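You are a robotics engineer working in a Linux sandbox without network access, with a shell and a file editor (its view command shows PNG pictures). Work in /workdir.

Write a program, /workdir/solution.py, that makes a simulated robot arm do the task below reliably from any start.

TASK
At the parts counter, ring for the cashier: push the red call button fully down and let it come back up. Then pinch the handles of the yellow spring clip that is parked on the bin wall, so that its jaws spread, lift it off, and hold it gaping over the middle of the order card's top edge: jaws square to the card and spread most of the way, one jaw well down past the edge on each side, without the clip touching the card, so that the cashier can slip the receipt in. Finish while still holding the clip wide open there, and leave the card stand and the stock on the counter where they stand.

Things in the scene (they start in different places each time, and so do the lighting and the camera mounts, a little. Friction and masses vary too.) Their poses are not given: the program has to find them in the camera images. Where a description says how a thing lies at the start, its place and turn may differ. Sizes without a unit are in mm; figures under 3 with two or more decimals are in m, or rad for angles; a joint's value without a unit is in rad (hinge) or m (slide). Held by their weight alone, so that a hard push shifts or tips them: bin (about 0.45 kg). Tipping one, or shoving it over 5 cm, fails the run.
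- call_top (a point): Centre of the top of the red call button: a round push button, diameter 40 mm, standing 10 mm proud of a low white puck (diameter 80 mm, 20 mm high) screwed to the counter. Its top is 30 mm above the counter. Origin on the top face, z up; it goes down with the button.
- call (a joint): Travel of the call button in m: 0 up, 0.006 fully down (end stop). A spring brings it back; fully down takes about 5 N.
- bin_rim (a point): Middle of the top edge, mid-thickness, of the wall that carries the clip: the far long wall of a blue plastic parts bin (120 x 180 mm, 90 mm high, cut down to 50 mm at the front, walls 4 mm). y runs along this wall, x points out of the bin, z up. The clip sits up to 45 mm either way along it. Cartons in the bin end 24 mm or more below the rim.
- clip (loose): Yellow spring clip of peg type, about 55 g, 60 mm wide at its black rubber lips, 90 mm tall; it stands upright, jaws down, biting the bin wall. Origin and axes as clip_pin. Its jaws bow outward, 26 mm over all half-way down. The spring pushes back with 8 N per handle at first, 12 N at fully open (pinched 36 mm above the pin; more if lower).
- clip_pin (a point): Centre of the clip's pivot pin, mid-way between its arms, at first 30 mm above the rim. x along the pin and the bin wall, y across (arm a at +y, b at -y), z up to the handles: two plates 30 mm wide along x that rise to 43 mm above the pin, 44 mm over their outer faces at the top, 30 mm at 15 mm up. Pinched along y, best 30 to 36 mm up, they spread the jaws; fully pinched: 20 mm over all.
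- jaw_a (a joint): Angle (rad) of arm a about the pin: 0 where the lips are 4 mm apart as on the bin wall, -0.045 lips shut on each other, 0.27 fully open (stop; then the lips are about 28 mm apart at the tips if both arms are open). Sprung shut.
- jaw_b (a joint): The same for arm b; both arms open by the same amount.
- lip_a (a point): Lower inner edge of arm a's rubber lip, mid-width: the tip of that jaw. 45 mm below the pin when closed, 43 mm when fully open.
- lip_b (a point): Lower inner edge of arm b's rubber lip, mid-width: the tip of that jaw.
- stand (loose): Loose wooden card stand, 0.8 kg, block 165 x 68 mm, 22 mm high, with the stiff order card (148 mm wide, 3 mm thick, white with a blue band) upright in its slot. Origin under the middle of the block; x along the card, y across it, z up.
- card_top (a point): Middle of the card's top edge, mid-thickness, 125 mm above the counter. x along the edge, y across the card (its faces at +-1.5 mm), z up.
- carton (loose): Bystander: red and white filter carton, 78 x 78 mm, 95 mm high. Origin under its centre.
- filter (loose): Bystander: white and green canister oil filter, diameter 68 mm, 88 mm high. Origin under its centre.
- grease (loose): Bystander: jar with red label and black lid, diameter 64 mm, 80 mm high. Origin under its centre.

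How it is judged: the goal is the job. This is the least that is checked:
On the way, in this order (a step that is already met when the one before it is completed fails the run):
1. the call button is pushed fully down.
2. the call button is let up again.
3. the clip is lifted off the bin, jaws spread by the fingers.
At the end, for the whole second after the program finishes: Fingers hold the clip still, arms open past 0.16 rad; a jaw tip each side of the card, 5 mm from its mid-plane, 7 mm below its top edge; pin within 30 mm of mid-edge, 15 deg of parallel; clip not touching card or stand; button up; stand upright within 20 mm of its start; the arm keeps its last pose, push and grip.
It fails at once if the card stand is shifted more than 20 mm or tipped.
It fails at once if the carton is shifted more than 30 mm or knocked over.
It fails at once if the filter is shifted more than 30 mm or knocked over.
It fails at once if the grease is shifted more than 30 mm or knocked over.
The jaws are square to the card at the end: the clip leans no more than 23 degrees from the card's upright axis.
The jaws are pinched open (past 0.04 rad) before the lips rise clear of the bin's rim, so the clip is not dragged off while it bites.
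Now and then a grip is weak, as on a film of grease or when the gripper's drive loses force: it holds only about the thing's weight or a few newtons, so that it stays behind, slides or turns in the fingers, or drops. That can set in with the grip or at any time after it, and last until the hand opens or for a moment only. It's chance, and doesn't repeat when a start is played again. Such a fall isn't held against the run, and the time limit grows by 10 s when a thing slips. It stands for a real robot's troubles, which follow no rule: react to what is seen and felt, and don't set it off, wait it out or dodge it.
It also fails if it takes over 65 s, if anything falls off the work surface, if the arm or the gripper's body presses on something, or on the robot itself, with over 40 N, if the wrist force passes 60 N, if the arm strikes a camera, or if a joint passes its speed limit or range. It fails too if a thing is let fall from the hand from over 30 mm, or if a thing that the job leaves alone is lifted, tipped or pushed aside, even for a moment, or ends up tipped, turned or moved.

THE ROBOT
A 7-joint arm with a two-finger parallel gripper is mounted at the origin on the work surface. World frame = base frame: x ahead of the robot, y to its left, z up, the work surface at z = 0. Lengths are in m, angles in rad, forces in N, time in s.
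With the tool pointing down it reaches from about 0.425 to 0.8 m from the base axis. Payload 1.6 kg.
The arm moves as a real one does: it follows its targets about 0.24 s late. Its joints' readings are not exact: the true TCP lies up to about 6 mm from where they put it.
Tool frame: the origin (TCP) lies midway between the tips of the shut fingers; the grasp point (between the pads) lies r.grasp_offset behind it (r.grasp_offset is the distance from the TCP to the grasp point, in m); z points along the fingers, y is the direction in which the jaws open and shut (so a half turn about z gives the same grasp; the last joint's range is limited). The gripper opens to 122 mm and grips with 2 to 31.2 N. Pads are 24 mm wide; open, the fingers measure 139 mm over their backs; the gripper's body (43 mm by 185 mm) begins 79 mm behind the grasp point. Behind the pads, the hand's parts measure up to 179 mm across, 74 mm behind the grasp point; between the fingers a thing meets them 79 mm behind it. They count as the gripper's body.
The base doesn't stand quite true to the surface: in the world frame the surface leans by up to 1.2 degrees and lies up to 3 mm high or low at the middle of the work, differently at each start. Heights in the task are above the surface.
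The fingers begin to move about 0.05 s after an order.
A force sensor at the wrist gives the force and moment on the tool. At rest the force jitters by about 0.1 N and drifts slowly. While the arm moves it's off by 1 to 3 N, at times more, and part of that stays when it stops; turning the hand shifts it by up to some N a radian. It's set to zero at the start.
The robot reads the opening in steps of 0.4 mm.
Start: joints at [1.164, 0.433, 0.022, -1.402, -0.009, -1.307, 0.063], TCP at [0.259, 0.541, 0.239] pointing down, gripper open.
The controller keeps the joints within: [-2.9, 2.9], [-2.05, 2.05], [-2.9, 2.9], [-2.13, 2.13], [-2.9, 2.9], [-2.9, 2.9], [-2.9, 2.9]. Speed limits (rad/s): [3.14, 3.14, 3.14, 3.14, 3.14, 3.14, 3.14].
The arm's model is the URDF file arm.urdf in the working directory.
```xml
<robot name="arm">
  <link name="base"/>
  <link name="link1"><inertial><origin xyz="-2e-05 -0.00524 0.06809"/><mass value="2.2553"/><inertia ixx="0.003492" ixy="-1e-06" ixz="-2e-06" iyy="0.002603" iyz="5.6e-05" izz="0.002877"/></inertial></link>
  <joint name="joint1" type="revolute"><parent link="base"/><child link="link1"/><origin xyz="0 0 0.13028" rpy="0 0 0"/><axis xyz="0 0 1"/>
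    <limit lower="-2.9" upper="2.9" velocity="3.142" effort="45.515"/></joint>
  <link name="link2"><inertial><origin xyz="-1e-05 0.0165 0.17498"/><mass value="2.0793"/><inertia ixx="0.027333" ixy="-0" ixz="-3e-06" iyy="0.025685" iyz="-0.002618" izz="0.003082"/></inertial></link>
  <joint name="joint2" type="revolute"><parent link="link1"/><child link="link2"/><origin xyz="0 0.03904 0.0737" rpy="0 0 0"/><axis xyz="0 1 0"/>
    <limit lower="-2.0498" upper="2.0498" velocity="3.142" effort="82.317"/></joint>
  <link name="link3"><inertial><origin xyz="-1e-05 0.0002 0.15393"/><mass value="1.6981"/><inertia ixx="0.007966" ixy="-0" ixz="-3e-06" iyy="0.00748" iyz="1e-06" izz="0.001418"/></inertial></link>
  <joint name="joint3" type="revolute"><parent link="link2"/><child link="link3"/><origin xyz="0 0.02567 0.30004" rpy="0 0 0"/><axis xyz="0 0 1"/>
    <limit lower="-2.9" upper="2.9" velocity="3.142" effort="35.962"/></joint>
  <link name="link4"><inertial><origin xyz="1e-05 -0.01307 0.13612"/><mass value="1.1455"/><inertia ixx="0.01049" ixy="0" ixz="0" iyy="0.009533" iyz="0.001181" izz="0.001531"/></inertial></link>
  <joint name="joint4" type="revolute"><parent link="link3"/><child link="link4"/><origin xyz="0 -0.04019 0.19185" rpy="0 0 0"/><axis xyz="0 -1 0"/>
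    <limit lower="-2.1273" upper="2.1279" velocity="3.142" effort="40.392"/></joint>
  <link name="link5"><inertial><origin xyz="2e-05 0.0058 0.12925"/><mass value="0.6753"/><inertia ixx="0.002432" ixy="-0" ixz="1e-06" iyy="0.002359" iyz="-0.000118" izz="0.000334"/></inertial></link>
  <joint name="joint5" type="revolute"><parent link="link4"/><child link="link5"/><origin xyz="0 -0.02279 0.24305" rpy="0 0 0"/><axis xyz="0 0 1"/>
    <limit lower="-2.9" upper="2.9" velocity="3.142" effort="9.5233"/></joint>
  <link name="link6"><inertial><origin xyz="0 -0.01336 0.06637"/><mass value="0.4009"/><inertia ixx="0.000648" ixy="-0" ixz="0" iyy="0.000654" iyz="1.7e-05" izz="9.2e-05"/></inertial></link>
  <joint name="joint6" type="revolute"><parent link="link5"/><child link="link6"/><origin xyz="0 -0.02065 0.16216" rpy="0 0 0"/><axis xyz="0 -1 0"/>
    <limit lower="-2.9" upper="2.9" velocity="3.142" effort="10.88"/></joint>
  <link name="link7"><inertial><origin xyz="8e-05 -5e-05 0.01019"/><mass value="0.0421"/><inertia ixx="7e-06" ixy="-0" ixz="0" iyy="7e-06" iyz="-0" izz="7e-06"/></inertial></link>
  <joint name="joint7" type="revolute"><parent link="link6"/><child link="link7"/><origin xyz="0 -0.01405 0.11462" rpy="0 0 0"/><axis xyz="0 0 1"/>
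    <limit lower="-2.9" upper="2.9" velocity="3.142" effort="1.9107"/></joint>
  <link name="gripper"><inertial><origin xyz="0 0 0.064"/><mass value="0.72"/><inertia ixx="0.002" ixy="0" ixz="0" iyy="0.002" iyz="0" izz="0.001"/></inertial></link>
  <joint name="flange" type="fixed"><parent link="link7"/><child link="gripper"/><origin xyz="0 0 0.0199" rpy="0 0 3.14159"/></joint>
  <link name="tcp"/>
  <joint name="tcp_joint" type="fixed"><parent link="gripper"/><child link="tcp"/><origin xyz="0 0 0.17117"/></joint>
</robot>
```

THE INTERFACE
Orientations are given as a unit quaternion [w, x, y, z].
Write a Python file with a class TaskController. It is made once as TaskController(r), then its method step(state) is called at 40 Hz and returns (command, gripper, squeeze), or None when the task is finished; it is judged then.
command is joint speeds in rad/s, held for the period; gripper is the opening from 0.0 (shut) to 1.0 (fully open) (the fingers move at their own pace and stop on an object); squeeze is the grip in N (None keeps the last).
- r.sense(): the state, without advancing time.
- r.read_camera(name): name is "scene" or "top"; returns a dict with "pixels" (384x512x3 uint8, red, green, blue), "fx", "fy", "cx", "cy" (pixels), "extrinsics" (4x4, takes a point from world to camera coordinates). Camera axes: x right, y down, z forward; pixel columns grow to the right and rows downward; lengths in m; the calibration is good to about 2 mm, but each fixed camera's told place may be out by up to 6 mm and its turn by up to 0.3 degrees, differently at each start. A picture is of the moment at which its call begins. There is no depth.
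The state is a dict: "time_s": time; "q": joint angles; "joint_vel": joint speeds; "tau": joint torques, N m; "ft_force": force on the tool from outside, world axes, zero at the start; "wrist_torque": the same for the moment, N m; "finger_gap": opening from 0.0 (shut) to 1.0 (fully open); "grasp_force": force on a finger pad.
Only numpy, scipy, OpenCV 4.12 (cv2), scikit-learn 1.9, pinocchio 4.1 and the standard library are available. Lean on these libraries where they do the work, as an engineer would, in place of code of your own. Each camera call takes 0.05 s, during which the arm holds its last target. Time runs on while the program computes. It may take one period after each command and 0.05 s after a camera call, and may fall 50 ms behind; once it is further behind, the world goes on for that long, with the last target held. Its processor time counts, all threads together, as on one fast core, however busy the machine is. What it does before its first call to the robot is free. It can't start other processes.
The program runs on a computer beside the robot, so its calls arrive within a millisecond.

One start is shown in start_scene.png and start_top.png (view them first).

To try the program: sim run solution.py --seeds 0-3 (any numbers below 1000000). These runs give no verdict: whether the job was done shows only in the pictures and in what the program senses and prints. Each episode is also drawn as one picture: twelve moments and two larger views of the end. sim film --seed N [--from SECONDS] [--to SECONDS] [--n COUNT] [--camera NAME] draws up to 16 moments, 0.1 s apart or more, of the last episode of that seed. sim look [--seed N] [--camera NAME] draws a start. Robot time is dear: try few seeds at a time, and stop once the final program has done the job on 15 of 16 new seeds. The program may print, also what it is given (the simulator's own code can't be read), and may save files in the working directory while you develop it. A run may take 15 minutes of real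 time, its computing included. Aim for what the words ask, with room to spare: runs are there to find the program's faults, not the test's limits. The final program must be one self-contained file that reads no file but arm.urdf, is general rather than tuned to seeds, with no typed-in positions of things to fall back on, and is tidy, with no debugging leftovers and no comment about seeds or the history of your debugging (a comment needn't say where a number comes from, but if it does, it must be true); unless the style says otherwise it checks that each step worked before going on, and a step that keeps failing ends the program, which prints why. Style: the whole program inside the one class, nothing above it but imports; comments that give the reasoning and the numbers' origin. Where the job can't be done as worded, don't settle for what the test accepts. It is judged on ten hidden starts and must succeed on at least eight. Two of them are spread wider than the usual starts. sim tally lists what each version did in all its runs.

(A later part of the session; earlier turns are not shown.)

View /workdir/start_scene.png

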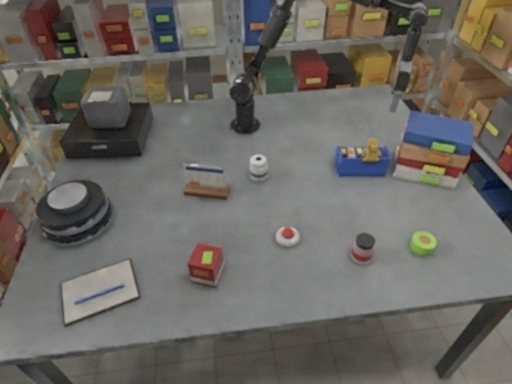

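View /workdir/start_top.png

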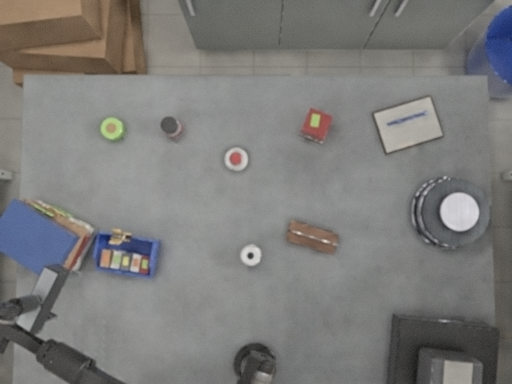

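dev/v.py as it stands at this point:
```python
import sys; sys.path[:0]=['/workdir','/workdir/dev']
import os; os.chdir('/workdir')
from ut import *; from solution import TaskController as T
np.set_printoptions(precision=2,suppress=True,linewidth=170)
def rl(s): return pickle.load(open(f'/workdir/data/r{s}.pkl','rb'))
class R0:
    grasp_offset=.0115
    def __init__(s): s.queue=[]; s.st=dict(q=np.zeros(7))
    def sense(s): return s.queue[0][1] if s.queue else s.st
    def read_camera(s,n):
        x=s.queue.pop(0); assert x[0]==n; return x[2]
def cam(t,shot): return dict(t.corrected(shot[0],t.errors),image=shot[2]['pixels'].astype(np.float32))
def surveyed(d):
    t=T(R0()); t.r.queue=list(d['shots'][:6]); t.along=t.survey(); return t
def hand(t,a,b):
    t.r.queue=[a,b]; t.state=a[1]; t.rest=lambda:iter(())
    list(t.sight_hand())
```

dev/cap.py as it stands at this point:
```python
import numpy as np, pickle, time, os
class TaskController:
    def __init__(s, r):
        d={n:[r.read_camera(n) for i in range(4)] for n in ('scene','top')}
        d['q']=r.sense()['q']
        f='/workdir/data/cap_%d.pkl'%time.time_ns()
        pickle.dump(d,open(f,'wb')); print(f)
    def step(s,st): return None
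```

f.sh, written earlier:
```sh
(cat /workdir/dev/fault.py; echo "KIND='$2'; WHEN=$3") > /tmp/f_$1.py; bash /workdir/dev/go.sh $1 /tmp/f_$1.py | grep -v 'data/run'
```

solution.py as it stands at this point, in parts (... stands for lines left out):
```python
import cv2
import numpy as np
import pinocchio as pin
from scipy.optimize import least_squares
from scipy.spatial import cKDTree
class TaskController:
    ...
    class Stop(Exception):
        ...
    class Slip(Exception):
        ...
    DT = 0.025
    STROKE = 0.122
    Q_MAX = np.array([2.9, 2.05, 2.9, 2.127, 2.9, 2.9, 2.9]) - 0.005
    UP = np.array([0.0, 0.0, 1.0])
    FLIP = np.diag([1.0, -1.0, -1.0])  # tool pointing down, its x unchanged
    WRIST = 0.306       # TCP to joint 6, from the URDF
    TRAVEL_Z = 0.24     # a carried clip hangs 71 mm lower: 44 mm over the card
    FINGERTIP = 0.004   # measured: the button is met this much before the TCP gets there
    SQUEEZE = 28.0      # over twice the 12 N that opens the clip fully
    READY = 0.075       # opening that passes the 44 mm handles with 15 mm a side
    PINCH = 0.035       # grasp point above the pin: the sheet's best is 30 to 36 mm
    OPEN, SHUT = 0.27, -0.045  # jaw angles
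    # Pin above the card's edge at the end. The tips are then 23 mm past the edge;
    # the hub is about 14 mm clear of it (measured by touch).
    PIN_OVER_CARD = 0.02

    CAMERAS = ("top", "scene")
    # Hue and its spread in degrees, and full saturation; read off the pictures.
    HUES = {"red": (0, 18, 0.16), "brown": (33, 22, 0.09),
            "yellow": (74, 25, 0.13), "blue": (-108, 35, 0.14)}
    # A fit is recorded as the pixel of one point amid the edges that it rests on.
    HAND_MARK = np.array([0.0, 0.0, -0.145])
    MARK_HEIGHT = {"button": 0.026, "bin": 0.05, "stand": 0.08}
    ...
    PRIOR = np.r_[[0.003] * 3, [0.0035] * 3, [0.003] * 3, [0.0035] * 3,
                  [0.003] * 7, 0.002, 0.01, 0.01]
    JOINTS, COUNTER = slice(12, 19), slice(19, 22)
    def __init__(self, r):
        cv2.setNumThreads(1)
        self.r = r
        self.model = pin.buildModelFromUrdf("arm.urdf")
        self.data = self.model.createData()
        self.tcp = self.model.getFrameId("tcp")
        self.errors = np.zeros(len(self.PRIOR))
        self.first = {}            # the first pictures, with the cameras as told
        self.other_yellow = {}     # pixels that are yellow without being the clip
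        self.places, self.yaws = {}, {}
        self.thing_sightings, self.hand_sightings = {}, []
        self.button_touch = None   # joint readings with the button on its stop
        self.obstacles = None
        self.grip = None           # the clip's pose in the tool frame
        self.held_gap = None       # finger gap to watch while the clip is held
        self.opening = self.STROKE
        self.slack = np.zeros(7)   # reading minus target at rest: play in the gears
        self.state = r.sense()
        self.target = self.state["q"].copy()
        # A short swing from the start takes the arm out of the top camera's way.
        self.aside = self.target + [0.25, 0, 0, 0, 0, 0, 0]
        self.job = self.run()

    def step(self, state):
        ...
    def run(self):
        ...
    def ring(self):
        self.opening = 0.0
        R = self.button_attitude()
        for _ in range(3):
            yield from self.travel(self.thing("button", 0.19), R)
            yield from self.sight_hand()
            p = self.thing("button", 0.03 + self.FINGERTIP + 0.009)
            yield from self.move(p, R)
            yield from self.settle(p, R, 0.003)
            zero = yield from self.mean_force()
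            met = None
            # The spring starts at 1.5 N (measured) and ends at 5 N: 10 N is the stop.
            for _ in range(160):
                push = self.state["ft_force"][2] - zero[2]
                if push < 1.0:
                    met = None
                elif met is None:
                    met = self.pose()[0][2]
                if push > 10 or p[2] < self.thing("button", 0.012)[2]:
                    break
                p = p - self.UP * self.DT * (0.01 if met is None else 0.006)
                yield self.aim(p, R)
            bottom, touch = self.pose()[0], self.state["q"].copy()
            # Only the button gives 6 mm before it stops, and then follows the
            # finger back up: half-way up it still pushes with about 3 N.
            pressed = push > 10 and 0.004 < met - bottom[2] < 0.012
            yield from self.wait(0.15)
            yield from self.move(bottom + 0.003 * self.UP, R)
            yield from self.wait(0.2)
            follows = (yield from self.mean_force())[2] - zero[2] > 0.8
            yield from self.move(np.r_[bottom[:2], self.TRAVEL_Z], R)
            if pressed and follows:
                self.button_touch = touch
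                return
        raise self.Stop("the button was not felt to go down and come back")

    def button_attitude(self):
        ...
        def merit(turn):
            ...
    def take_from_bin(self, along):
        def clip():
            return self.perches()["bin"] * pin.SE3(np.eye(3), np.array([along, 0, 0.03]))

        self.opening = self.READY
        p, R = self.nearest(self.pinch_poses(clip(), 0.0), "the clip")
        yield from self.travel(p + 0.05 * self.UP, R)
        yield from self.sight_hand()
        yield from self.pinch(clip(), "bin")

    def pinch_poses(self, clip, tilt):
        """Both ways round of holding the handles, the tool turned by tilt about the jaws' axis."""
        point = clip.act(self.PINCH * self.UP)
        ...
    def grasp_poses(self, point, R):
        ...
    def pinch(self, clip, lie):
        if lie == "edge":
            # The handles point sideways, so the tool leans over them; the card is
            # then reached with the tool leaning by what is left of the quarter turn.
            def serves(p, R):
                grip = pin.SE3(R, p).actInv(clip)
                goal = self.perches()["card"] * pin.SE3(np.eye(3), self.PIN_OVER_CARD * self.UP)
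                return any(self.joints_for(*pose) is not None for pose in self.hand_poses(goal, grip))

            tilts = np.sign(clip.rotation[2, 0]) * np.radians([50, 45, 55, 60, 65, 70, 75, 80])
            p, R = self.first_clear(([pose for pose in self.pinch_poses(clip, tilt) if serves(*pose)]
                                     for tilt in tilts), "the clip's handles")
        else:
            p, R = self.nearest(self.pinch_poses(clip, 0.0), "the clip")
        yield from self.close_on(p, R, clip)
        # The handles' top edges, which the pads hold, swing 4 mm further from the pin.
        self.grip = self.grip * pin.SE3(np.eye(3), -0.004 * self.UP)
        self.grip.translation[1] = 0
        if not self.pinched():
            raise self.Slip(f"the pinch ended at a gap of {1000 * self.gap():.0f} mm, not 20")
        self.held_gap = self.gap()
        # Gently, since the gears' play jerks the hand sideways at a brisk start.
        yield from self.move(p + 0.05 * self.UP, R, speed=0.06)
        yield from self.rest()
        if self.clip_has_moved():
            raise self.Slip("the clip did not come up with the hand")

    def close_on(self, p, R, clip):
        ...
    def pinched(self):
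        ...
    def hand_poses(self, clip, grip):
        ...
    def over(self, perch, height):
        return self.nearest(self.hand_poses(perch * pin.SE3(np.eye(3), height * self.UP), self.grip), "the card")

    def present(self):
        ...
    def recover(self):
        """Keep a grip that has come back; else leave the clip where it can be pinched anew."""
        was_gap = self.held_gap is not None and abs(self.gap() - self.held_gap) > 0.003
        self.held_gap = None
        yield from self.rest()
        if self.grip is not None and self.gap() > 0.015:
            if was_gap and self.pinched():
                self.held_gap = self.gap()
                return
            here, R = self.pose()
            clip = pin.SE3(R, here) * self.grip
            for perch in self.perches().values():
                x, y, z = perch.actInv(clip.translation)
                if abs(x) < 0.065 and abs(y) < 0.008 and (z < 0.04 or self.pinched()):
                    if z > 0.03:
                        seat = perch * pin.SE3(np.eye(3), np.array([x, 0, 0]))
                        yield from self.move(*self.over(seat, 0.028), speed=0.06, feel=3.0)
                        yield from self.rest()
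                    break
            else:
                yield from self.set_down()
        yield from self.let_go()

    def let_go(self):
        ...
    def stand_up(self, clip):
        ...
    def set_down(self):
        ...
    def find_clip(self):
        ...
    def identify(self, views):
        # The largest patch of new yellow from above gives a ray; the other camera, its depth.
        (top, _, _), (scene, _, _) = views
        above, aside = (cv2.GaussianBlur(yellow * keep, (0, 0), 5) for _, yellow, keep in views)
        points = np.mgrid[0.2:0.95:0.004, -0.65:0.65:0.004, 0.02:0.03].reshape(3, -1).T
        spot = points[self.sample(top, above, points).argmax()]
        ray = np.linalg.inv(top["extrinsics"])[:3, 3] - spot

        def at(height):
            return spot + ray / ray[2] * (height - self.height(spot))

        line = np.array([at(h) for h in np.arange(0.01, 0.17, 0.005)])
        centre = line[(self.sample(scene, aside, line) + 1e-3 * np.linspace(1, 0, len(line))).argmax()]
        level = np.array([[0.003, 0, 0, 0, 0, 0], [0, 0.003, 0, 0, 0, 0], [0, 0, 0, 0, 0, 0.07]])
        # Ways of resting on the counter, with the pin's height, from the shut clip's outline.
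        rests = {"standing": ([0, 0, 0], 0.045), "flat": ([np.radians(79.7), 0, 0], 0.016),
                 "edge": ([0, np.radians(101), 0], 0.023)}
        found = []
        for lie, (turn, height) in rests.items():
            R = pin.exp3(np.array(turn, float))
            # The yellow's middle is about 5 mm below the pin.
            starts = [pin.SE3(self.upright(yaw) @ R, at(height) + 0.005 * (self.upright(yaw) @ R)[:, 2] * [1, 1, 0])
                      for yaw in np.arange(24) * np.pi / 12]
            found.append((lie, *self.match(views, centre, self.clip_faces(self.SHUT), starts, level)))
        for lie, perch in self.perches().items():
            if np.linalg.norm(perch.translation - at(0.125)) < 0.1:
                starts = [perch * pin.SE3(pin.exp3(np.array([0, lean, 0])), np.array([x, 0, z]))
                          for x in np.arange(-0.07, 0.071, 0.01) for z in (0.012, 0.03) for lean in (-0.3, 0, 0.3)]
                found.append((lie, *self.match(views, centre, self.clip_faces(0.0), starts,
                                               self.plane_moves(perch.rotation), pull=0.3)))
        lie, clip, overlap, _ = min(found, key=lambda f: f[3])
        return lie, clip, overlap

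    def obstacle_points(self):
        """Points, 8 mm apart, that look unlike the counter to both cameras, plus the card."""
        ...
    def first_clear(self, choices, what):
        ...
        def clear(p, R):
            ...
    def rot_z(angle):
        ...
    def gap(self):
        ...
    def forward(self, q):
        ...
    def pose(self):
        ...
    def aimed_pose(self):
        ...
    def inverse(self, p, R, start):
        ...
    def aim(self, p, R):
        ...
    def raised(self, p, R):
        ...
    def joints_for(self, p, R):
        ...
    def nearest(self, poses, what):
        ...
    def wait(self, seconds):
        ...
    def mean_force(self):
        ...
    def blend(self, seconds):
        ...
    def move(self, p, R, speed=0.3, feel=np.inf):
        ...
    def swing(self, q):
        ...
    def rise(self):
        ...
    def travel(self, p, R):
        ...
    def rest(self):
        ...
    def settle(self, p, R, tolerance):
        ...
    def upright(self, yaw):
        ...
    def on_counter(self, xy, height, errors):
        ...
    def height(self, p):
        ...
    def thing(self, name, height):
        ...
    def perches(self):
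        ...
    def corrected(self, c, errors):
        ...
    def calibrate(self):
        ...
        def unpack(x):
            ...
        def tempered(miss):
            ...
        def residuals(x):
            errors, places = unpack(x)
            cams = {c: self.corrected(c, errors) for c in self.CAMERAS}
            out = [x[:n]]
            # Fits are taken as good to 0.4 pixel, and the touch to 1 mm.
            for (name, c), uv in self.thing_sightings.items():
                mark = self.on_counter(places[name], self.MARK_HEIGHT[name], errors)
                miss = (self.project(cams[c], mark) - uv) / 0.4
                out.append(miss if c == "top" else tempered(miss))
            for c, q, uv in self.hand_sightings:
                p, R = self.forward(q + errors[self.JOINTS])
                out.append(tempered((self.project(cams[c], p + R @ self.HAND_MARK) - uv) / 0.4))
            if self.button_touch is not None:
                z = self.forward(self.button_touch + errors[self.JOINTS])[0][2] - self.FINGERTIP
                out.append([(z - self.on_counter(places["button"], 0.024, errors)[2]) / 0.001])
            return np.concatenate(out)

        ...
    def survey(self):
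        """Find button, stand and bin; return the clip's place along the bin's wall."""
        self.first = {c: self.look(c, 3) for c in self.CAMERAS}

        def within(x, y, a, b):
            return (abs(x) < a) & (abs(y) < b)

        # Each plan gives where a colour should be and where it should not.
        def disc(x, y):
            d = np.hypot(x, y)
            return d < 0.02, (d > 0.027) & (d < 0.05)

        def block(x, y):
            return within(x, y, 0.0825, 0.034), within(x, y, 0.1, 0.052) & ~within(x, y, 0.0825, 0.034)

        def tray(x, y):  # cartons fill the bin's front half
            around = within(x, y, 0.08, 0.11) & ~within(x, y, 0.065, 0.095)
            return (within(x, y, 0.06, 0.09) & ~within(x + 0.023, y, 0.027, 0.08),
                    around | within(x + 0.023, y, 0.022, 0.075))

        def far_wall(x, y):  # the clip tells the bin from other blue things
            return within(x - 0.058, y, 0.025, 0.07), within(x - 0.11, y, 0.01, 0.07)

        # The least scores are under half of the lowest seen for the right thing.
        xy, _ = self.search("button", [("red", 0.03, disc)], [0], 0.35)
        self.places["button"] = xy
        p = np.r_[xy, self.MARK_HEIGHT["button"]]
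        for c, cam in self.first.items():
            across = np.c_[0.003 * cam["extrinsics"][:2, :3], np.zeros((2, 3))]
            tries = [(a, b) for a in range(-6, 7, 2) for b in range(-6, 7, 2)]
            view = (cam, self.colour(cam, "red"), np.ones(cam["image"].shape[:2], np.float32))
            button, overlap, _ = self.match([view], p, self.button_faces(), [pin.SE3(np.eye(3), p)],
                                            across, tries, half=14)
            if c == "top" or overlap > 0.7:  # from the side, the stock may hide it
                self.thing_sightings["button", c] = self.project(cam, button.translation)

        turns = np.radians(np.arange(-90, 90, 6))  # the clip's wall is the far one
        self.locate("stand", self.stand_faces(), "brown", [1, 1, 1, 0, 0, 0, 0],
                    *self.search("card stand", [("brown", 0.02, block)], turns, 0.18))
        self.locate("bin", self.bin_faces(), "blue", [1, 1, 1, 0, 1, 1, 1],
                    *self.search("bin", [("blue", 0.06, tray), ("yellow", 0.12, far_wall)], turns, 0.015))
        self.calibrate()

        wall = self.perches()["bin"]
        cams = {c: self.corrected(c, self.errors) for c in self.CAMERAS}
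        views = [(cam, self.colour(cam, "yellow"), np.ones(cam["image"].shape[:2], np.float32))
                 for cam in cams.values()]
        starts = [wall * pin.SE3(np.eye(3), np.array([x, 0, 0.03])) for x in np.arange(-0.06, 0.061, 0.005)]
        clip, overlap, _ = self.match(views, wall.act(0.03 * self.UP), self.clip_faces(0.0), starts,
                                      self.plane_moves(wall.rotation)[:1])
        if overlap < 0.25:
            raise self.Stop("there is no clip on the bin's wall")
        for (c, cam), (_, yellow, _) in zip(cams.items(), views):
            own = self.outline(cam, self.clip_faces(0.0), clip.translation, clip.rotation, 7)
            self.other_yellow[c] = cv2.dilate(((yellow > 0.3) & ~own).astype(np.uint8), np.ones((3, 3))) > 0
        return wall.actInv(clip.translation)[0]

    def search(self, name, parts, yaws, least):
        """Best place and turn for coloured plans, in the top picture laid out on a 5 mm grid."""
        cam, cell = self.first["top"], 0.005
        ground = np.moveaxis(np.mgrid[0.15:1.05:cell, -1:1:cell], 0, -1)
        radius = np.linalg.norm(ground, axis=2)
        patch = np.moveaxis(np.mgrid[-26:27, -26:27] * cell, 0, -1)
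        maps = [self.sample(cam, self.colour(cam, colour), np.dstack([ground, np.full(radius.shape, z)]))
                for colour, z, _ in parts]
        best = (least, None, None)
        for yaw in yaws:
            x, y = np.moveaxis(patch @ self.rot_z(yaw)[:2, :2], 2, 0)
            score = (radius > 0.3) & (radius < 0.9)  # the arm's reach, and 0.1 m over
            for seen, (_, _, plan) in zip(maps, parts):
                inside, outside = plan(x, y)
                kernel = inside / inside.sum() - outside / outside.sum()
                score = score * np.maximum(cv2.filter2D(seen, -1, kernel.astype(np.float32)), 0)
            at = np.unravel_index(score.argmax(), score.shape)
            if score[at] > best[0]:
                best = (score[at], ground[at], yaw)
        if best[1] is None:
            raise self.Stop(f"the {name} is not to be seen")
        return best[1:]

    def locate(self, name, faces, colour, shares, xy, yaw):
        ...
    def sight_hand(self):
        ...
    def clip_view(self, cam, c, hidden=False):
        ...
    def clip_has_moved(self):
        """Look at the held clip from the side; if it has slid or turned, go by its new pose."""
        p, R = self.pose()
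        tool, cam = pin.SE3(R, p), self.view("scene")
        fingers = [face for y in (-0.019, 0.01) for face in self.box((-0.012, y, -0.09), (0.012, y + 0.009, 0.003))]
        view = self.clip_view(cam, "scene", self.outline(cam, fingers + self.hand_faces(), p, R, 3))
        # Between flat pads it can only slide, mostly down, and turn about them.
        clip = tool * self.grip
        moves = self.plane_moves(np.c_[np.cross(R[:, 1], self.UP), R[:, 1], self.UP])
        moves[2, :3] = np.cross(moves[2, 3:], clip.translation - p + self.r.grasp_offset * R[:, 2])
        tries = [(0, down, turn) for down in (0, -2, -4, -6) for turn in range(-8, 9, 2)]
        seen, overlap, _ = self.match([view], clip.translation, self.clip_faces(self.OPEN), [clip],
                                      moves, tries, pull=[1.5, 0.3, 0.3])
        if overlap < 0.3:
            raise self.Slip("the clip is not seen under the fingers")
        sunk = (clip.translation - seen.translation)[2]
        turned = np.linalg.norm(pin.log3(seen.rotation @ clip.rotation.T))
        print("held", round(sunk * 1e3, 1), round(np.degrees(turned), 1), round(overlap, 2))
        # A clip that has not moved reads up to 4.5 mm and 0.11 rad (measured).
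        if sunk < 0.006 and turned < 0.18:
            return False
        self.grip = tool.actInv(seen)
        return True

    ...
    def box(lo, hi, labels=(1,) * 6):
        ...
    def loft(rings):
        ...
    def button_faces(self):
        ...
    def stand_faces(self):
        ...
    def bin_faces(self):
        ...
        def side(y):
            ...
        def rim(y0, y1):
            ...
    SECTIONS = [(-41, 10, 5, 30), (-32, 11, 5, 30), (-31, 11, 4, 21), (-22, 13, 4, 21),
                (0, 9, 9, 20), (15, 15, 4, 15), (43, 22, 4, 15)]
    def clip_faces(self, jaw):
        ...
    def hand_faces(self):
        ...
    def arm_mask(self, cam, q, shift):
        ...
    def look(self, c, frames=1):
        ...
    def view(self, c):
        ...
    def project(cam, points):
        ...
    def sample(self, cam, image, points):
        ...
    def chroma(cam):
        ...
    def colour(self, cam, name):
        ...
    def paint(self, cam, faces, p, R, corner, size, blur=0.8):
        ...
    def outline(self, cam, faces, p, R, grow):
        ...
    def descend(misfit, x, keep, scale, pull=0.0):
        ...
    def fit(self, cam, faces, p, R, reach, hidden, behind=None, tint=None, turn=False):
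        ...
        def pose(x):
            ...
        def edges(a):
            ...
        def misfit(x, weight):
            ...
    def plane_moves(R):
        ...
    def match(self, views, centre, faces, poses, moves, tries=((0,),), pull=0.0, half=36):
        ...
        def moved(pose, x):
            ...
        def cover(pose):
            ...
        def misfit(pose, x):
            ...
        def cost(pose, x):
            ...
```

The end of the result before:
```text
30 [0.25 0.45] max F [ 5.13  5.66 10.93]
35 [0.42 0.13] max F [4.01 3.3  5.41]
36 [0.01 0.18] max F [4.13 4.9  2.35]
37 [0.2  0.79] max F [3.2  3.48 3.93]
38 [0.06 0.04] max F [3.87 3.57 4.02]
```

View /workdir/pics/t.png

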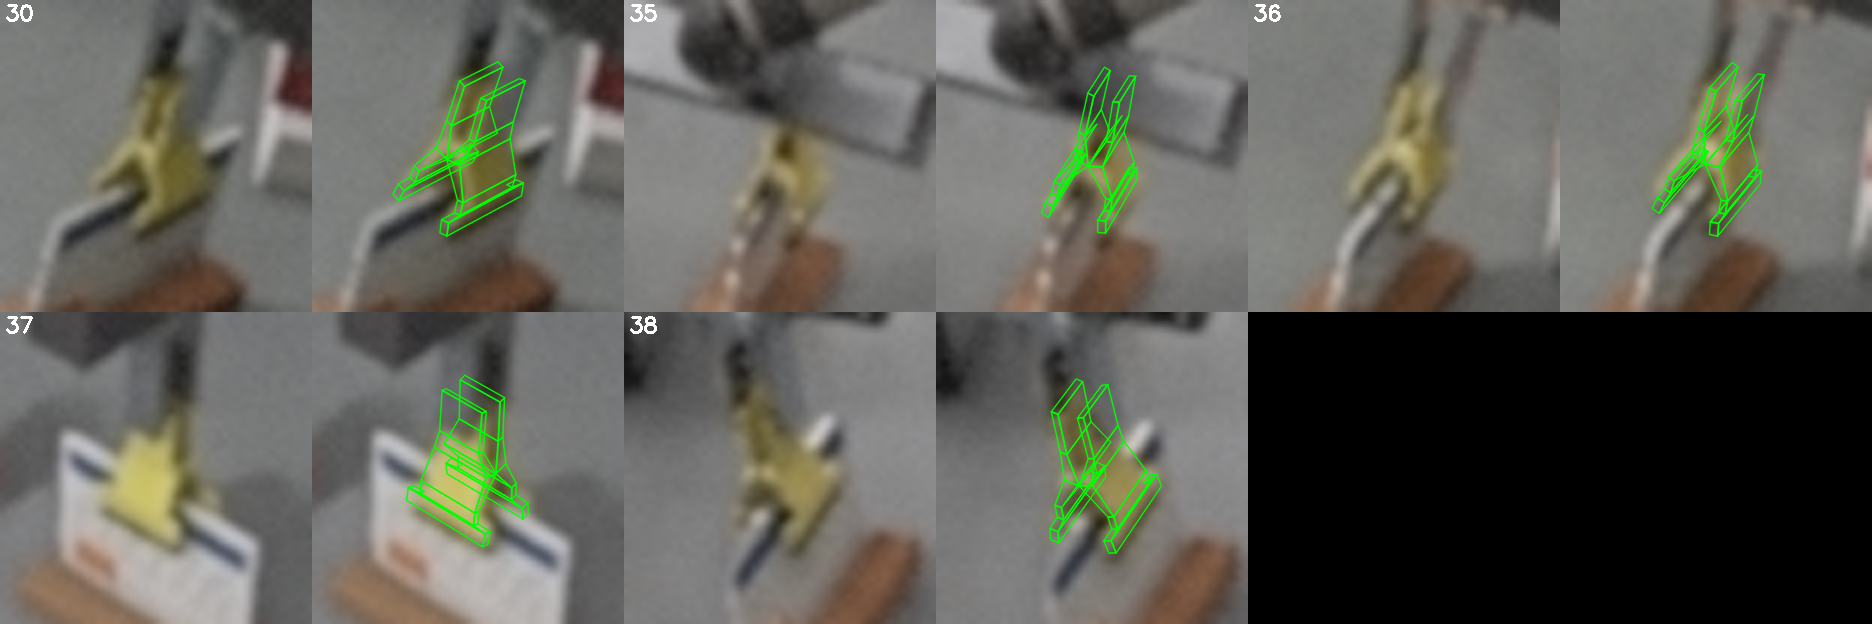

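```bash
cd /workdir; python - <<'E'
s=open('solution.py').read()
def rep(a,b):
    global s
    assert a in s,a
    s=s.replace(a,b)
rep('''        yield from self.move(p + 0.05 * self.UP, R, speed=0.06)
        yield from self.rest()
        if self.clip_has_moved():
            raise self.Slip("the clip did not come up with the hand")
''','''        yield from self.move(p + 0.05 * self.UP, R, speed=0.06)
''')
rep('''        yield from self.pinch(clip(), "bin")
''','''        yield from self.pinch(clip(), "bin")
        yield from self.rest()
        if self.clip_has_moved():
            raise self.Slip("the clip did not come up with the hand")
''')
rep('''        self.held_gap = None
        yield from self.rest()
''','''        self.held_gap = None
        yield self.state["q"] - self.slack  # brake
        yield from self.rest()
''')
rep('''                if abs(x) < 0.065 and abs(y) < 0.008 and (z < 0.04 or self.pinched()):
                    if z > 0.03:
''','''                # It can be left on an edge that its jaws are astride, or gape right over.
                if abs(x) < 0.065 and abs(y) < 0.008 and (z < 0.04 or self.pinched()):
                    if self.pinched():
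''')
rep("self.over(seat, 0.028), speed","self.over(seat, self.PIN_OVER_EDGE), speed")
s=s.replace("PIN_OVER_CARD","PIN_OVER_EDGE")
rep("pressed = push > 10 and 0.004 < met - bottom[2] < 0.012","pressed = push > 10 and met - bottom[2] > 0.004")
rep("reads up to 4.5 mm and 0.11 rad","reads up to about 5 mm and 0.11 rad")
rep("the hub is about 14 mm","the hub is about 15 mm")
rep('''        return self.nearest(self.hand_poses(perch * pin.SE3(np.eye(3), height * self.UP), self.grip), "the card")
''','''        clip = perch * pin.SE3(np.eye(3), height * self.UP)
        return self.nearest(self.hand_poses(clip, self.grip), "the edge with the clip")
''')
open('solution.py','w').write(s)
E
cat >> dev/fault.py <<'E'
_B5=TaskController
class TaskController(_B5):
    looks=0
    def clip_has_moved(s):
        s.looks+=1
        if (KIND=='fake1' and s.looks==1) or (KIND=='fake2' and s.looks in(2,3)):
            s.grip=s.grip*pin.SE3(np.eye(3),np.array([0,0,.011])); print('FAKE')
        return super().clip_has_moved()
    def run(s):
        yield from super().run()
        p=s.pose()[0]; yield from s.wait(1.5); print('drift mm',(s.pose()[0]-p)*1e3)
E
bash dev/f.sh 40 fake1 never; bash dev/f.sh 41 fake2 never; cd dev; cat > t17.py <<'E'
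from v import *
from multiprocessing import Pool
import glob
def f(s):
    d=rl(s);t=T(R0());t.r.queue=list(d['shots'][:6]);o=[];os_=t.search
    def search(name,parts,yaws,least):
        r=os_(name,parts,yaws,least)
        def best(mask):
            col=t.colour
            def c2(cam,n):
                a=col(cam,n)
                if mask: cv2.circle(a,tuple(proj(cam,np.r_[r[0],.04]).astype(int)),42 if name!='button' else 15,0,-1)
                return a
            t.colour=c2;fl=cv2.filter2D;lo,hi=0.,1.
            for i in range(7):
                m=(lo+hi)/2
                try: os_(name,parts,[r[1]] if not mask else yaws[::3],m*m);lo=m
                except T.Stop: hi=m
            t.colour=col;return lo*lo
        o.extend([best(0),best(1)]);return r
    t.search=search;t.survey()
    lie,c,ov=t.identify([t.clip_view(t.corrected(k,t.errors),k) for k in t.CAMERAS])
    w=t.perches()['bin'].actInv(c)
    return f"{s} {np.round(o,3).tolist()} {lie} z {w.translation[2]*1e3:.1f} lean {np.degrees(pin.log3(w.rotation)[1]):.1f} {ov:.2f} {len(t.thing_sightings)}"
if __name__=='__main__':
    with Pool(4) as P: print('\n'.join(P.map(f,sorted(int(x[6:-4]) for x in glob.glob('data/r[0-9]*.pkl')))))
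E
OMP_NUM_THREADS=1 python t17.py
```

```text
seed 40: ran (46.38 s, 3.92 s of it while the program computed)
  peaks (forces smoothed over 0.04 s; joint_speed as a share of its limit): {'wrist_N': 14.52, 'joint_speed': 0.46}
  printed:
    FAKE
    held 8.4 0.7 0.92
    Slip at 22.3 s: the clip did not come up with the hand.
    found 28.8 bin [0.5962 0.0421 0.1204] [-0.0034  0.0464  0.8964] 0.79
    held 2.8 1.6 0.81
    touch 0.35 [ 0.2346 -0.0923 20.0375]
    held 3.2 3.6 0.85
    Done: the clip is held open over the card.
    drift mm [-0.0166 -0.0028 -0.0435]
seed 40 drawn, picture: /workdir/pics/film_48_40.png
1 run
seed 41: stopped at 11.59 s: the force at the wrist passed 60 N (11.59 s, 3.48 s of it while the program computed)
  peaks (forces smoothed over 0.04 s; joint_speed as a share of its limit): {'wrist_N': 60.09, 'joint_speed': 0.35}
seed 41 drawn, picture: /workdir/pics/film_49_41.png
1 run
0 [0.923, 0.712, 0.623, 0.274, 0.093, 0.012] bin z 35.7 lean -1.2 0.84 6
1 [0.894, 0.66, 0.598, 0.25, 0.079, 0.012] bin z 33.7 lean -0.8 0.74 6
2 [0.836, 0.725, 0.551, 0.227, 0.084, 0.01] bin z 35.3 lean 1.7 0.81 6
3 [0.923, 0.699, 0.451, 0.235, 0.079, 0.01] bin z 36.7 lean 0.3 0.79 6
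4 [0.879, 0.712, 0.586, 0.227, 0.084, 0.01] bin z 35.5 lean -1.3 0.80 6
5 [0.908, 0.673, 0.451, 0.242, 0.103, 0.012] bin z 33.8 lean 3.7 0.76 6
6 [0.85, 0.648, 0.61, 0.25, 0.048, 0.009] bin z 37.1 lean 0.3 0.81 6
7 [0.938, 0.725, 0.494, 0.205, 0.093, 0.012] bin z 35.5 lean 1.4 0.79 6
8 [0.908, 0.712, 0.483, 0.274, 0.129, 0.01] bin z 35.9 lean -3.0 0.81 6
9 [0.85, 0.712, 0.41, 0.212, 0.071, 0.01] bin z 34.8 lean 1.6 0.74 6
10 [0.864, 0.574, 0.635, 0.212, 0.084, 0.007] bin z 37.9 lean 4.5 0.78 6
11 [0.864, 0.699, 0.648, 0.235, 0.066, 0.007] bin z 36.5 lean -1.6 0.78 6
12 [0.879, 0.686, 0.712, 0.258, 0.108, 0.009] bin z 34.4 lean 0.7 0.76 6
20 [0.864, 0.712, 0.325, 0.227, 0.098, 0.01] bin z 34.8 lean -0.7 0.82 6
21 [0.821, 0.648, 0.4, 0.191, 0.075, 0.007] bin z 34.1 lean -2.0 0.80 6
22 [0.894, 0.712, 0.539, 0.22, 0.084, 0.007] bin z 38.6 lean 3.8 0.78 6
23 [0.864, 0.686, 0.648, 0.22, 0.079, 0.01] bin z 36.0 lean -1.0 0.79 6
24 [0.821, 0.725, 0.648, 0.242, 0.093, 0.009] bin z 36.7 lean -1.7 0.83 6
25 [0.879, 0.635, 0.505, 0.235, 0.051, 0.006] bin z 32.4 lean 5.1 0.65 6
26 [0.908, 0.623, 0.42, 0.22, 0.084, 0.01] bin z 37.9 lean 0.4 0.83 6
27 [0.894, 0.66, 0.61, 0.235, 0.098, 0.009] bin z 38.1 lean 0.3 0.85 6
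30 [0.85, 0.712, 0.462, 0.22, 0.103, 0.009] bin z 36.0 lean -0.1 0.80 6
31 [0.908, 0.686, 0.551, 0.235, 0.088, 0.009] bin z 37.0 lean 1.2 0.80 6
32 [0.908, 0.686, 0.574, 0.25, 0.103, 0.014] bin z 35.4 lean -0.2 0.86 6
33 [0.864, 0.712, 0.517, 0.235, 0.088, 0.007] bin z 33.2 lean 1.5 0.80 6
34 [0.821, 0.673, 0.551, 0.205, 0.071, 0.009] bin z 36.1 lean -0.5 0.66 6
35 [0.821, 0.673, 0.462, 0.227, 0.071, 0.006] bin z 35.7 lean -1.5 0.78 6
36 [0.821, 0.725, 0.483, 0.235, 0.084, 0.01] bin z 34.7 lean 0.7 0.80 6
37 [0.923, 0.712, 0.648, 0.227, 0.098, 0.007] bin z 34.1 lean -1.6 0.75 6
38 [0.85, 0.699, 0.451, 0.205, 0.108, 0.009] bin z 33.3 lean -3.9 0.79 6
40 [0.908, 0.725, 0.41, 0.191, 0.079, 0.007] bin z 36.2 lean 0.3 0.82 6
```

View /workdir/pics/film_49_41.png

```bash
cd /workdir; sim film --seed 41 --from 8.5 --to 11.6 --n 12 --camera scene; sim look --seed 41 --camera top
```

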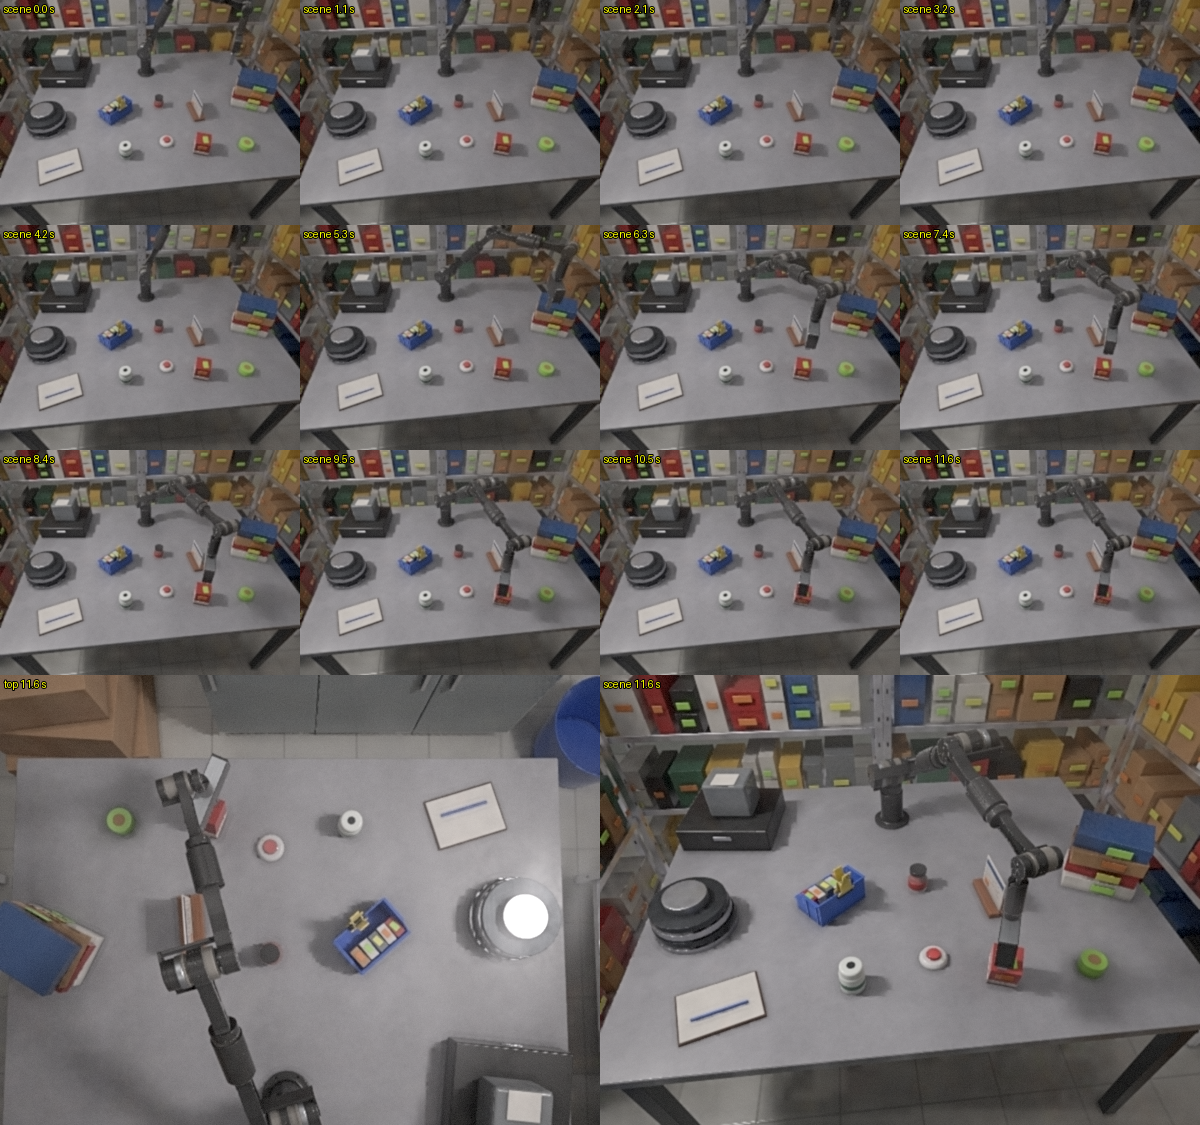

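```text
picture: /workdir/pics/part_0_41.png
picture: /workdir/pics/look_4.png
```

```bash
cd /workdir; cp dev/cap.py /tmp/cap.py; sim run dev/cap.py --seeds 41 | grep -o '/workdir/data/cap.*pkl' | xargs -I{} mv {} data/s41.pkl; cd dev; cat > t18.py <<'E'
from v import *
from multiprocessing import Pool
import glob
def first(s):
    t=T(R0())
    if s==41:
        c,_=load(41);t.first={k:dict(v,image=v['img']) for k,v in c.items()}
    else:
        t.r.queue=list(rl(s)['shots'][:6]);t.first={c:t.look(c,3) for c in t.CAMERAS}
    return t
cell=.005
ground=np.moveaxis(np.mgrid[0.15:1.05:cell,-1:1:cell],0,-1);rad=np.linalg.norm(ground,axis=2);ok=(rad>.3)&(rad<.9)
patch=np.moveaxis(np.mgrid[-26:27,-26:27]*cell,0,-1)
def two(sc,r):
    i=np.unravel_index(sc.argmax(),sc.shape);far=np.linalg.norm(ground-ground[i],axis=2)>r;j=np.unravel_index((sc*far).argmax(),sc.shape)
    return np.r_[sc[i],sc[j],ground[i],ground[j]]
def f(s):
    t=first(s);o=[]
    m=lambda c,n,z:t.sample(t.first[c],t.colour(t.first[c],n),np.dstack([ground,np.full(rad.shape,z)]))
    fl=lambda a,i,u,w:np.maximum(cv2.filter2D(a,-1,(i/i.sum()-w*u/u.sum()).astype(np.float32)),0)*ok
    d=np.linalg.norm(patch,axis=2);red=m('top','red',.03)
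    o.append(two(fl(red,d<.02,(d>.027)&(d<.05),1),.05));o.append(two(fl(red,d<.018,(d>.027)&(d<.04),3),.05))
    a,b=m('top','brown',.02),m('scene','brown',.015);S=[[],[],[],[]]
    for yaw in np.radians(np.arange(-90,90,6)):
        x,y=np.moveaxis(patch@t.rot_z(yaw)[:2,:2],2,0);i=(abs(x)<.0825)&(abs(y)<.034);u=(abs(x)<.1)&(abs(y)<.052)&~i;u2=(abs(x)<.115)&(abs(y)<.067)&~((abs(x)<.095)&(abs(y)<.047))
        S[0].append(fl(a,i,u,1));S[1].append(fl(a,i,u2,3));S[2].append(fl((a+b)/2,i,u,1));S[3].append(fl(a,i,u,1)*(.2+fl(b,i,u,0)))
    return np.array(o+[two(np.max(k,0),.15) for k in S])
if __name__=='__main__':
    ss=sorted(int(x[6:-4]) for x in glob.glob('data/r[0-9]*.pkl'))+[41]
    with Pool(4) as P:o=np.array(P.map(f,ss))
    for k in range(6):
        r=o[:,k,0]/o[:,k,1];print(k,'min best',o[:,k,0].min().round(3),'max second',o[:,k,1].max().round(3),'worst ratio',r.min().round(2),ss[r.argmin()],o[r.argmin(),k],'41:',o[-1,k],'moved',np.abs(o[:,k,2:4]-o[:,1 if k<2 else 2,2:4]).max().round(3))
E
OMP_NUM_THREADS=1 python t18.py
```

```text
0 min best 0.701 max second 0.735 worst ratio 1.1 41 [0.7  0.64 0.79 0.22 0.7  0.05] 41: [0.7  0.64 0.79 0.22 0.7  0.05] moved 0.16
1 min best 0.683 max second 0.397 worst ratio 1.94 41 [0.68 0.35 0.7  0.05 0.4  0.56] 41: [0.68 0.35 0.7  0.05 0.4  0.56] moved 0.0
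2 min best 0.333 max second 0.281 worst ratio 1.43 20 [ 0.33  0.23  0.44 -0.3   0.38  0.59] 41: [0.47 0.27 0.48 0.26 0.38 0.6 ] moved 0.0
3 min best 0.433 max second 0.243 worst ratio 2.0 20 [ 0.43  0.22  0.44 -0.3   0.38  0.58] 41: [0.6  0.23 0.48 0.28 0.41 0.6 ] moved 0.025
4 min best 0.307 max second 0.274 worst ratio 1.25 40 [0.31 0.25 0.55 0.28 0.4  0.79] 41: [0.48 0.25 0.48 0.26 0.41 0.78] moved 0.05
5 min best 0.279 max second 0.17 worst ratio 2.28 30 [0.32 0.14 0.55 0.38 0.38 0.61] 41: [0.42 0.16 0.48 0.26 0.38 0.61] moved 0.03
```

```bash
cd /workdir; python - <<'E'
s=open('solution.py').read()
def rep(a,b):
    global s
    assert a in s,a
    s=s.replace(a,b)
a=s.index("        # Each plan gives where a colour");b=s.index('        self.places["button"] = xy')
s=s[:a]+'''        def contrast(inside, outside, penalty):
            return inside / inside.sum() - penalty * outside / outside.sum()

        # Plans weigh where a colour should be against where it should not.
        def disc(x, y):  # unlike a corner of the red carton, it has no red on any side
            d = np.hypot(x, y)
            return contrast(d < 0.018, (d > 0.027) & (d < 0.039), 4)

        def block(x, y):  # brown books go on further than the block does
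            around = within(x, y, 0.115, 0.067) & ~within(x, y, 0.095, 0.047)
            return contrast(within(x, y, 0.0825, 0.034), around, 3)

        def footprint(x, y):
            return within(x, y, 0.0825, 0.034) / within(x, y, 0.0825, 0.034).sum()

        def tray(x, y):  # cartons fill the bin's front half
            around = within(x, y, 0.08, 0.11) & ~within(x, y, 0.065, 0.095)
            return contrast(within(x, y, 0.06, 0.09) & ~within(x + 0.023, y, 0.027, 0.08),
                            around | within(x + 0.023, y, 0.022, 0.075), 1)

        def far_wall(x, y):  # the clip tells the bin from other blue things
            return contrast(within(x - 0.058, y, 0.025, 0.07), within(x - 0.11, y, 0.01, 0.07), 1)

        # The least scores are under half of the lowest measured for the right thing.
        xy, _ = self.search("button", [("top", "red", 0.03, disc)], [0], 0.25)
'''+s[b:]
rep('''self.search("card stand", [("brown", 0.02, block)], turns, 0.18))''','''self.search("card stand", [("top", "brown", 0.02, block),
                                                ("scene", "brown", 0.015, footprint)], turns, 0.05))''')
rep('''self.search("bin", [("blue", 0.06, tray), ("yellow", 0.12, far_wall)], turns, 0.015))''','''self.search("bin", [("top", "blue", 0.06, tray),
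                                         ("top", "yellow", 0.12, far_wall)], turns, 0.02))''')
a=s.index("    def search(");b=s.index('            at = np.unravel_index')
s=s[:a]+'''    def search(self, name, parts, yaws, least):
        """Best place and turn for (camera, colour, height, plan) parts, on a 5 mm grid."""
        cell = 0.005
        ground = np.moveaxis(np.mgrid[0.15:1.05:cell, -1:1:cell], 0, -1)
        radius = np.linalg.norm(ground, axis=2)
        patch = np.moveaxis(np.mgrid[-26:27, -26:27] * cell, 0, -1)
        maps = [self.sample(self.first[c], self.colour(self.first[c], colour),
                            np.dstack([ground, np.full(radius.shape, z)])) for c, colour, z, _ in parts]
        best = (least, None, None)
        for yaw in yaws:
            x, y = np.moveaxis(patch @ self.rot_z(yaw)[:2, :2], 2, 0)
            score = (radius > 0.3) & (radius < 0.9)  # the arm's reach, and 0.1 m over
            for seen, (c, _, _, plan) in zip(maps, parts):
                # From the side a thing may be hidden, so that view can only add to a score.
                score = score * (cv2.filter2D(seen, -1, plan(x, y).astype(np.float32)).clip(0) + 0.2 * (c != "top"))
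'''+s[b:]
rep('''            yield from self.move(p, R)
            yield from self.settle(p, R, 0.003)
''','''            # Moving alone disturbs the force by up to 5 N (measured).
            if (yield from self.move(p, R, speed=0.2, feel=10.0)):
                continue
            yield from self.settle(p, R, 0.003)
''')
rep('''        lie, clip, overlap, _ = min(found, key=lambda f: f[3])
''','''        lie, clip, overlap, _ = min(found, key=lambda f: f[3])
        if lie == "bin":
            # The wall's blue drowns the lips' yellow: the clip reads 5 mm high (measured).
            clip.translation = clip.translation - 0.005 * self.UP
''')
open('solution.py','w').write(s)
E
cd dev; cat > t19.py <<'E'
from v import *
from multiprocessing import Pool
import glob,time
def f(s):
    if s==41:
        _,d0=load(41);d=dict(shots=[(c,dict(q=np.zeros(7)),d0[c][i]) for c in T.CAMERAS for i in range(3)])
    else: d=rl(s)
    t=T(R0());t.r.queue=list(d['shots'][:6]);o=[];os_=t.search;init={}
    def search(name,parts,yaws,least):
        r=os_(name,parts,yaws,least);init[name]=r
        def best(mask):
            col=t.colour
            def c2(cam,n):
                a=col(cam,n)
                if mask and cam is t.first['top']: cv2.circle(a,tuple(proj(cam,np.r_[r[0],.04]).astype(int)),42 if name!='button' else 15,0,-1)
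                return a
            t.colour=c2;lo,hi=0.,1.
            for i in range(7):
                m=(lo+hi)/2
                try: os_(name,parts,[r[1]] if not mask else yaws[::3],m*m);lo=m
                except T.Stop: hi=m
            t.colour=col;return lo*lo
        o.extend([best(0),best(1)]);return r
    t.search=search;t.survey();ex=''
    if s!=41:
        t.hand_sightings=d['hand_sightings'];t.button_touch=d['button_touch'];t.errors=d['errors'];t.calibrate()
        ex=[round(float(np.linalg.norm(t.places[k]-d['places'][k])*1e3),1) for k in t.places],round(float(np.degrees((t.yaws['stand']-d['yaws']['stand']+1)%np.pi-1)),1)
    r=max(np.linalg.norm(uv-proj(t.corrected(c,t.errors),t.thing(n,t.MARK_HEIGHT[n]))) for (n,c),uv in t.thing_sightings.items())
    return f"{s} {np.round(o,3).tolist()} res {r:.1f} n {len(t.thing_sightings)} init off {np.linalg.norm(init['card stand'][0]-t.places['stand'])*1e3:.0f} {np.degrees((init['card stand'][1]-t.yaws['stand']+1)%np.pi-1):.0f} {ex}"
if __name__=='__main__':
    with Pool(4) as P: print('\n'.join(P.map(f,sorted(int(x[6:-4]) for x in glob.glob('data/r[0-9]*.pkl'))+[41])))
E
OMP_NUM_THREADS=1 python t19.py
```

```text
0 [0.821, 0.198, 0.779, 0.084, 0.093, 0.012] res 0.1 n 6 init off 4 -2 ([1.0, 0.6, 0.8], 0.2)
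1 [0.954, 0.171, 0.598, 0.147, 0.079, 0.012] res 0.2 n 6 init off 10 -2 ([1.3, 0.7, 0.7], -0.2)
2 [0.85, 0.308, 0.699, 0.079, 0.084, 0.01] res 0.3 n 6 init off 11 2 ([0.3, 0.6, 3.6], 0.0)
3 [0.954, 0.274, 0.494, 0.108, 0.079, 0.01] res 0.4 n 6 init off 4 -2 ([1.0, 0.9, 1.5], -0.0)
4 [0.766, 0.212, 0.725, 0.088, 0.084, 0.01] res 0.3 n 6 init off 3 -1 ([0.6, 1.2, 4.3], 0.0)
5 [0.954, 0.22, 0.517, 0.113, 0.103, 0.012] res 0.3 n 6 init off 3 3 ([1.0, 1.0, 1.8], 0.1)
6 [0.739, 0.235, 0.752, 0.124, 0.048, 0.009] res 0.2 n 6 init off 6 1 ([0.6, 1.2, 2.6], -0.0)
7 [0.969, 0.282, 0.551, 0.075, 0.093, 0.012] res 0.3 n 6 init off 4 -4 ([1.4, 0.8, 3.1], -0.0)
8 [0.954, 0.291, 0.483, 0.135, 0.129, 0.01] res 0.4 n 6 init off 2 0 ([0.1, 0.2, 2.2], 0.0)
9 [0.807, 0.22, 0.505, 0.093, 0.071, 0.01] res 0.1 n 6 init off 8 0 ([0.2, 0.7, 5.0], -0.0)
10 [0.894, 0.235, 0.739, 0.093, 0.084, 0.007] res 0.2 n 6 init off 2 3 ([0.3, 0.4, 1.3], 0.3)
11 [0.864, 0.266, 0.752, 0.129, 0.066, 0.007] res 0.3 n 6 init off 3 -2 ([0.0, 0.4, 0.6], 0.0)
12 [0.766, 0.282, 0.938, 0.098, 0.108, 0.009] res 0.3 n 6 init off 8 -0 ([0.1, 1.2, 3.9], -0.0)
20 [0.923, 0.266, 0.41, 0.113, 0.098, 0.01] res 0.2 n 6 init off 5 1 ([0.1, 0.6, 2.7], -0.1)
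21 [0.85, 0.212, 0.431, 0.093, 0.075, 0.007] res 0.4 n 6 init off 7 3 ([0.1, 0.1, 0.8], 0.0)
22 [0.938, 0.353, 0.673, 0.118, 0.084, 0.007] res 0.2 n 6 init off 2 -3 ([0.0, 0.2, 0.2], 0.0)
23 [0.879, 0.266, 0.725, 0.113, 0.079, 0.01] res 0.2 n 6 init off 2 1 ([0.1, 0.4, 4.2], 0.0)
24 [0.864, 0.291, 0.779, 0.135, 0.093, 0.009] res 0.2 n 6 init off 4 3 ([0.0, 0.3, 3.6], -0.0)
25 [0.923, 0.198, 0.562, 0.103, 0.051, 0.006] res 0.8 n 6 init off 3 -3 ([0.2, 0.7, 6.8], 0.0)
26 [0.938, 0.235, 0.483, 0.124, 0.084, 0.01] res 0.3 n 6 init off 8 -0 ([0.1, 0.2, 4.9], 0.1)
27 [0.938, 0.291, 0.648, 0.118, 0.098, 0.009] res 0.4 n 6 init off 9 6 ([0.0, 0.5, 1.7], 0.1)
30 [0.752, 0.198, 0.441, 0.118, 0.103, 0.009] res 0.4 n 6 init off 6 3 ([0.1, 0.0, 0.0], 0.1)
31 [0.954, 0.299, 0.517, 0.113, 0.088, 0.009] res 0.2 n 6 init off 11 -1 ([0.0, 0.0, 0.0], 0.0)
32 [0.923, 0.291, 0.574, 0.141, 0.103, 0.014] res 0.1 n 6 init off 11 -0 ([0.0, 0.0, 0.0], 0.0)
33 [0.821, 0.299, 0.586, 0.113, 0.088, 0.007] res 0.4 n 6 init off 3 -2 ([0.0, 0.1, 0.0], -0.0)
34 [0.879, 0.258, 0.648, 0.103, 0.071, 0.009] res 0.2 n 6 init off 5 1 ([0.0, 0.1, 0.0], 0.0)
35 [0.712, 0.212, 0.66, 0.113, 0.071, 0.006] res 0.4 n 6 init off 6 -1 ([0.0, 0.0, 0.0], -0.0)
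36 [0.699, 0.25, 0.483, 0.098, 0.084, 0.01] res 0.2 n 6 init off 6 1 ([0.0, 0.2, 0.0], 0.0)
37 [0.894, 0.227, 0.635, 0.141, 0.098, 0.007] res 0.2 n 6 init off 9 2 ([0.0, 0.1, 0.0], 0.0)
38 [0.908, 0.25, 0.635, 0.113, 0.108, 0.009] res 0.4 n 6 init off 7 -1 ([0.0, 0.1, 0.0], 0.0)
40 [0.85, 0.205, 0.362, 0.075, 0.079, 0.007] res 0.2 n 6 init off 9 -3 ([0.0, 0.1, 0.0], 0.1)
41 [0.673, 0.266, 0.505, 0.135, 0.066, 0.01] res 0.2 n 6 init off 4 1
```

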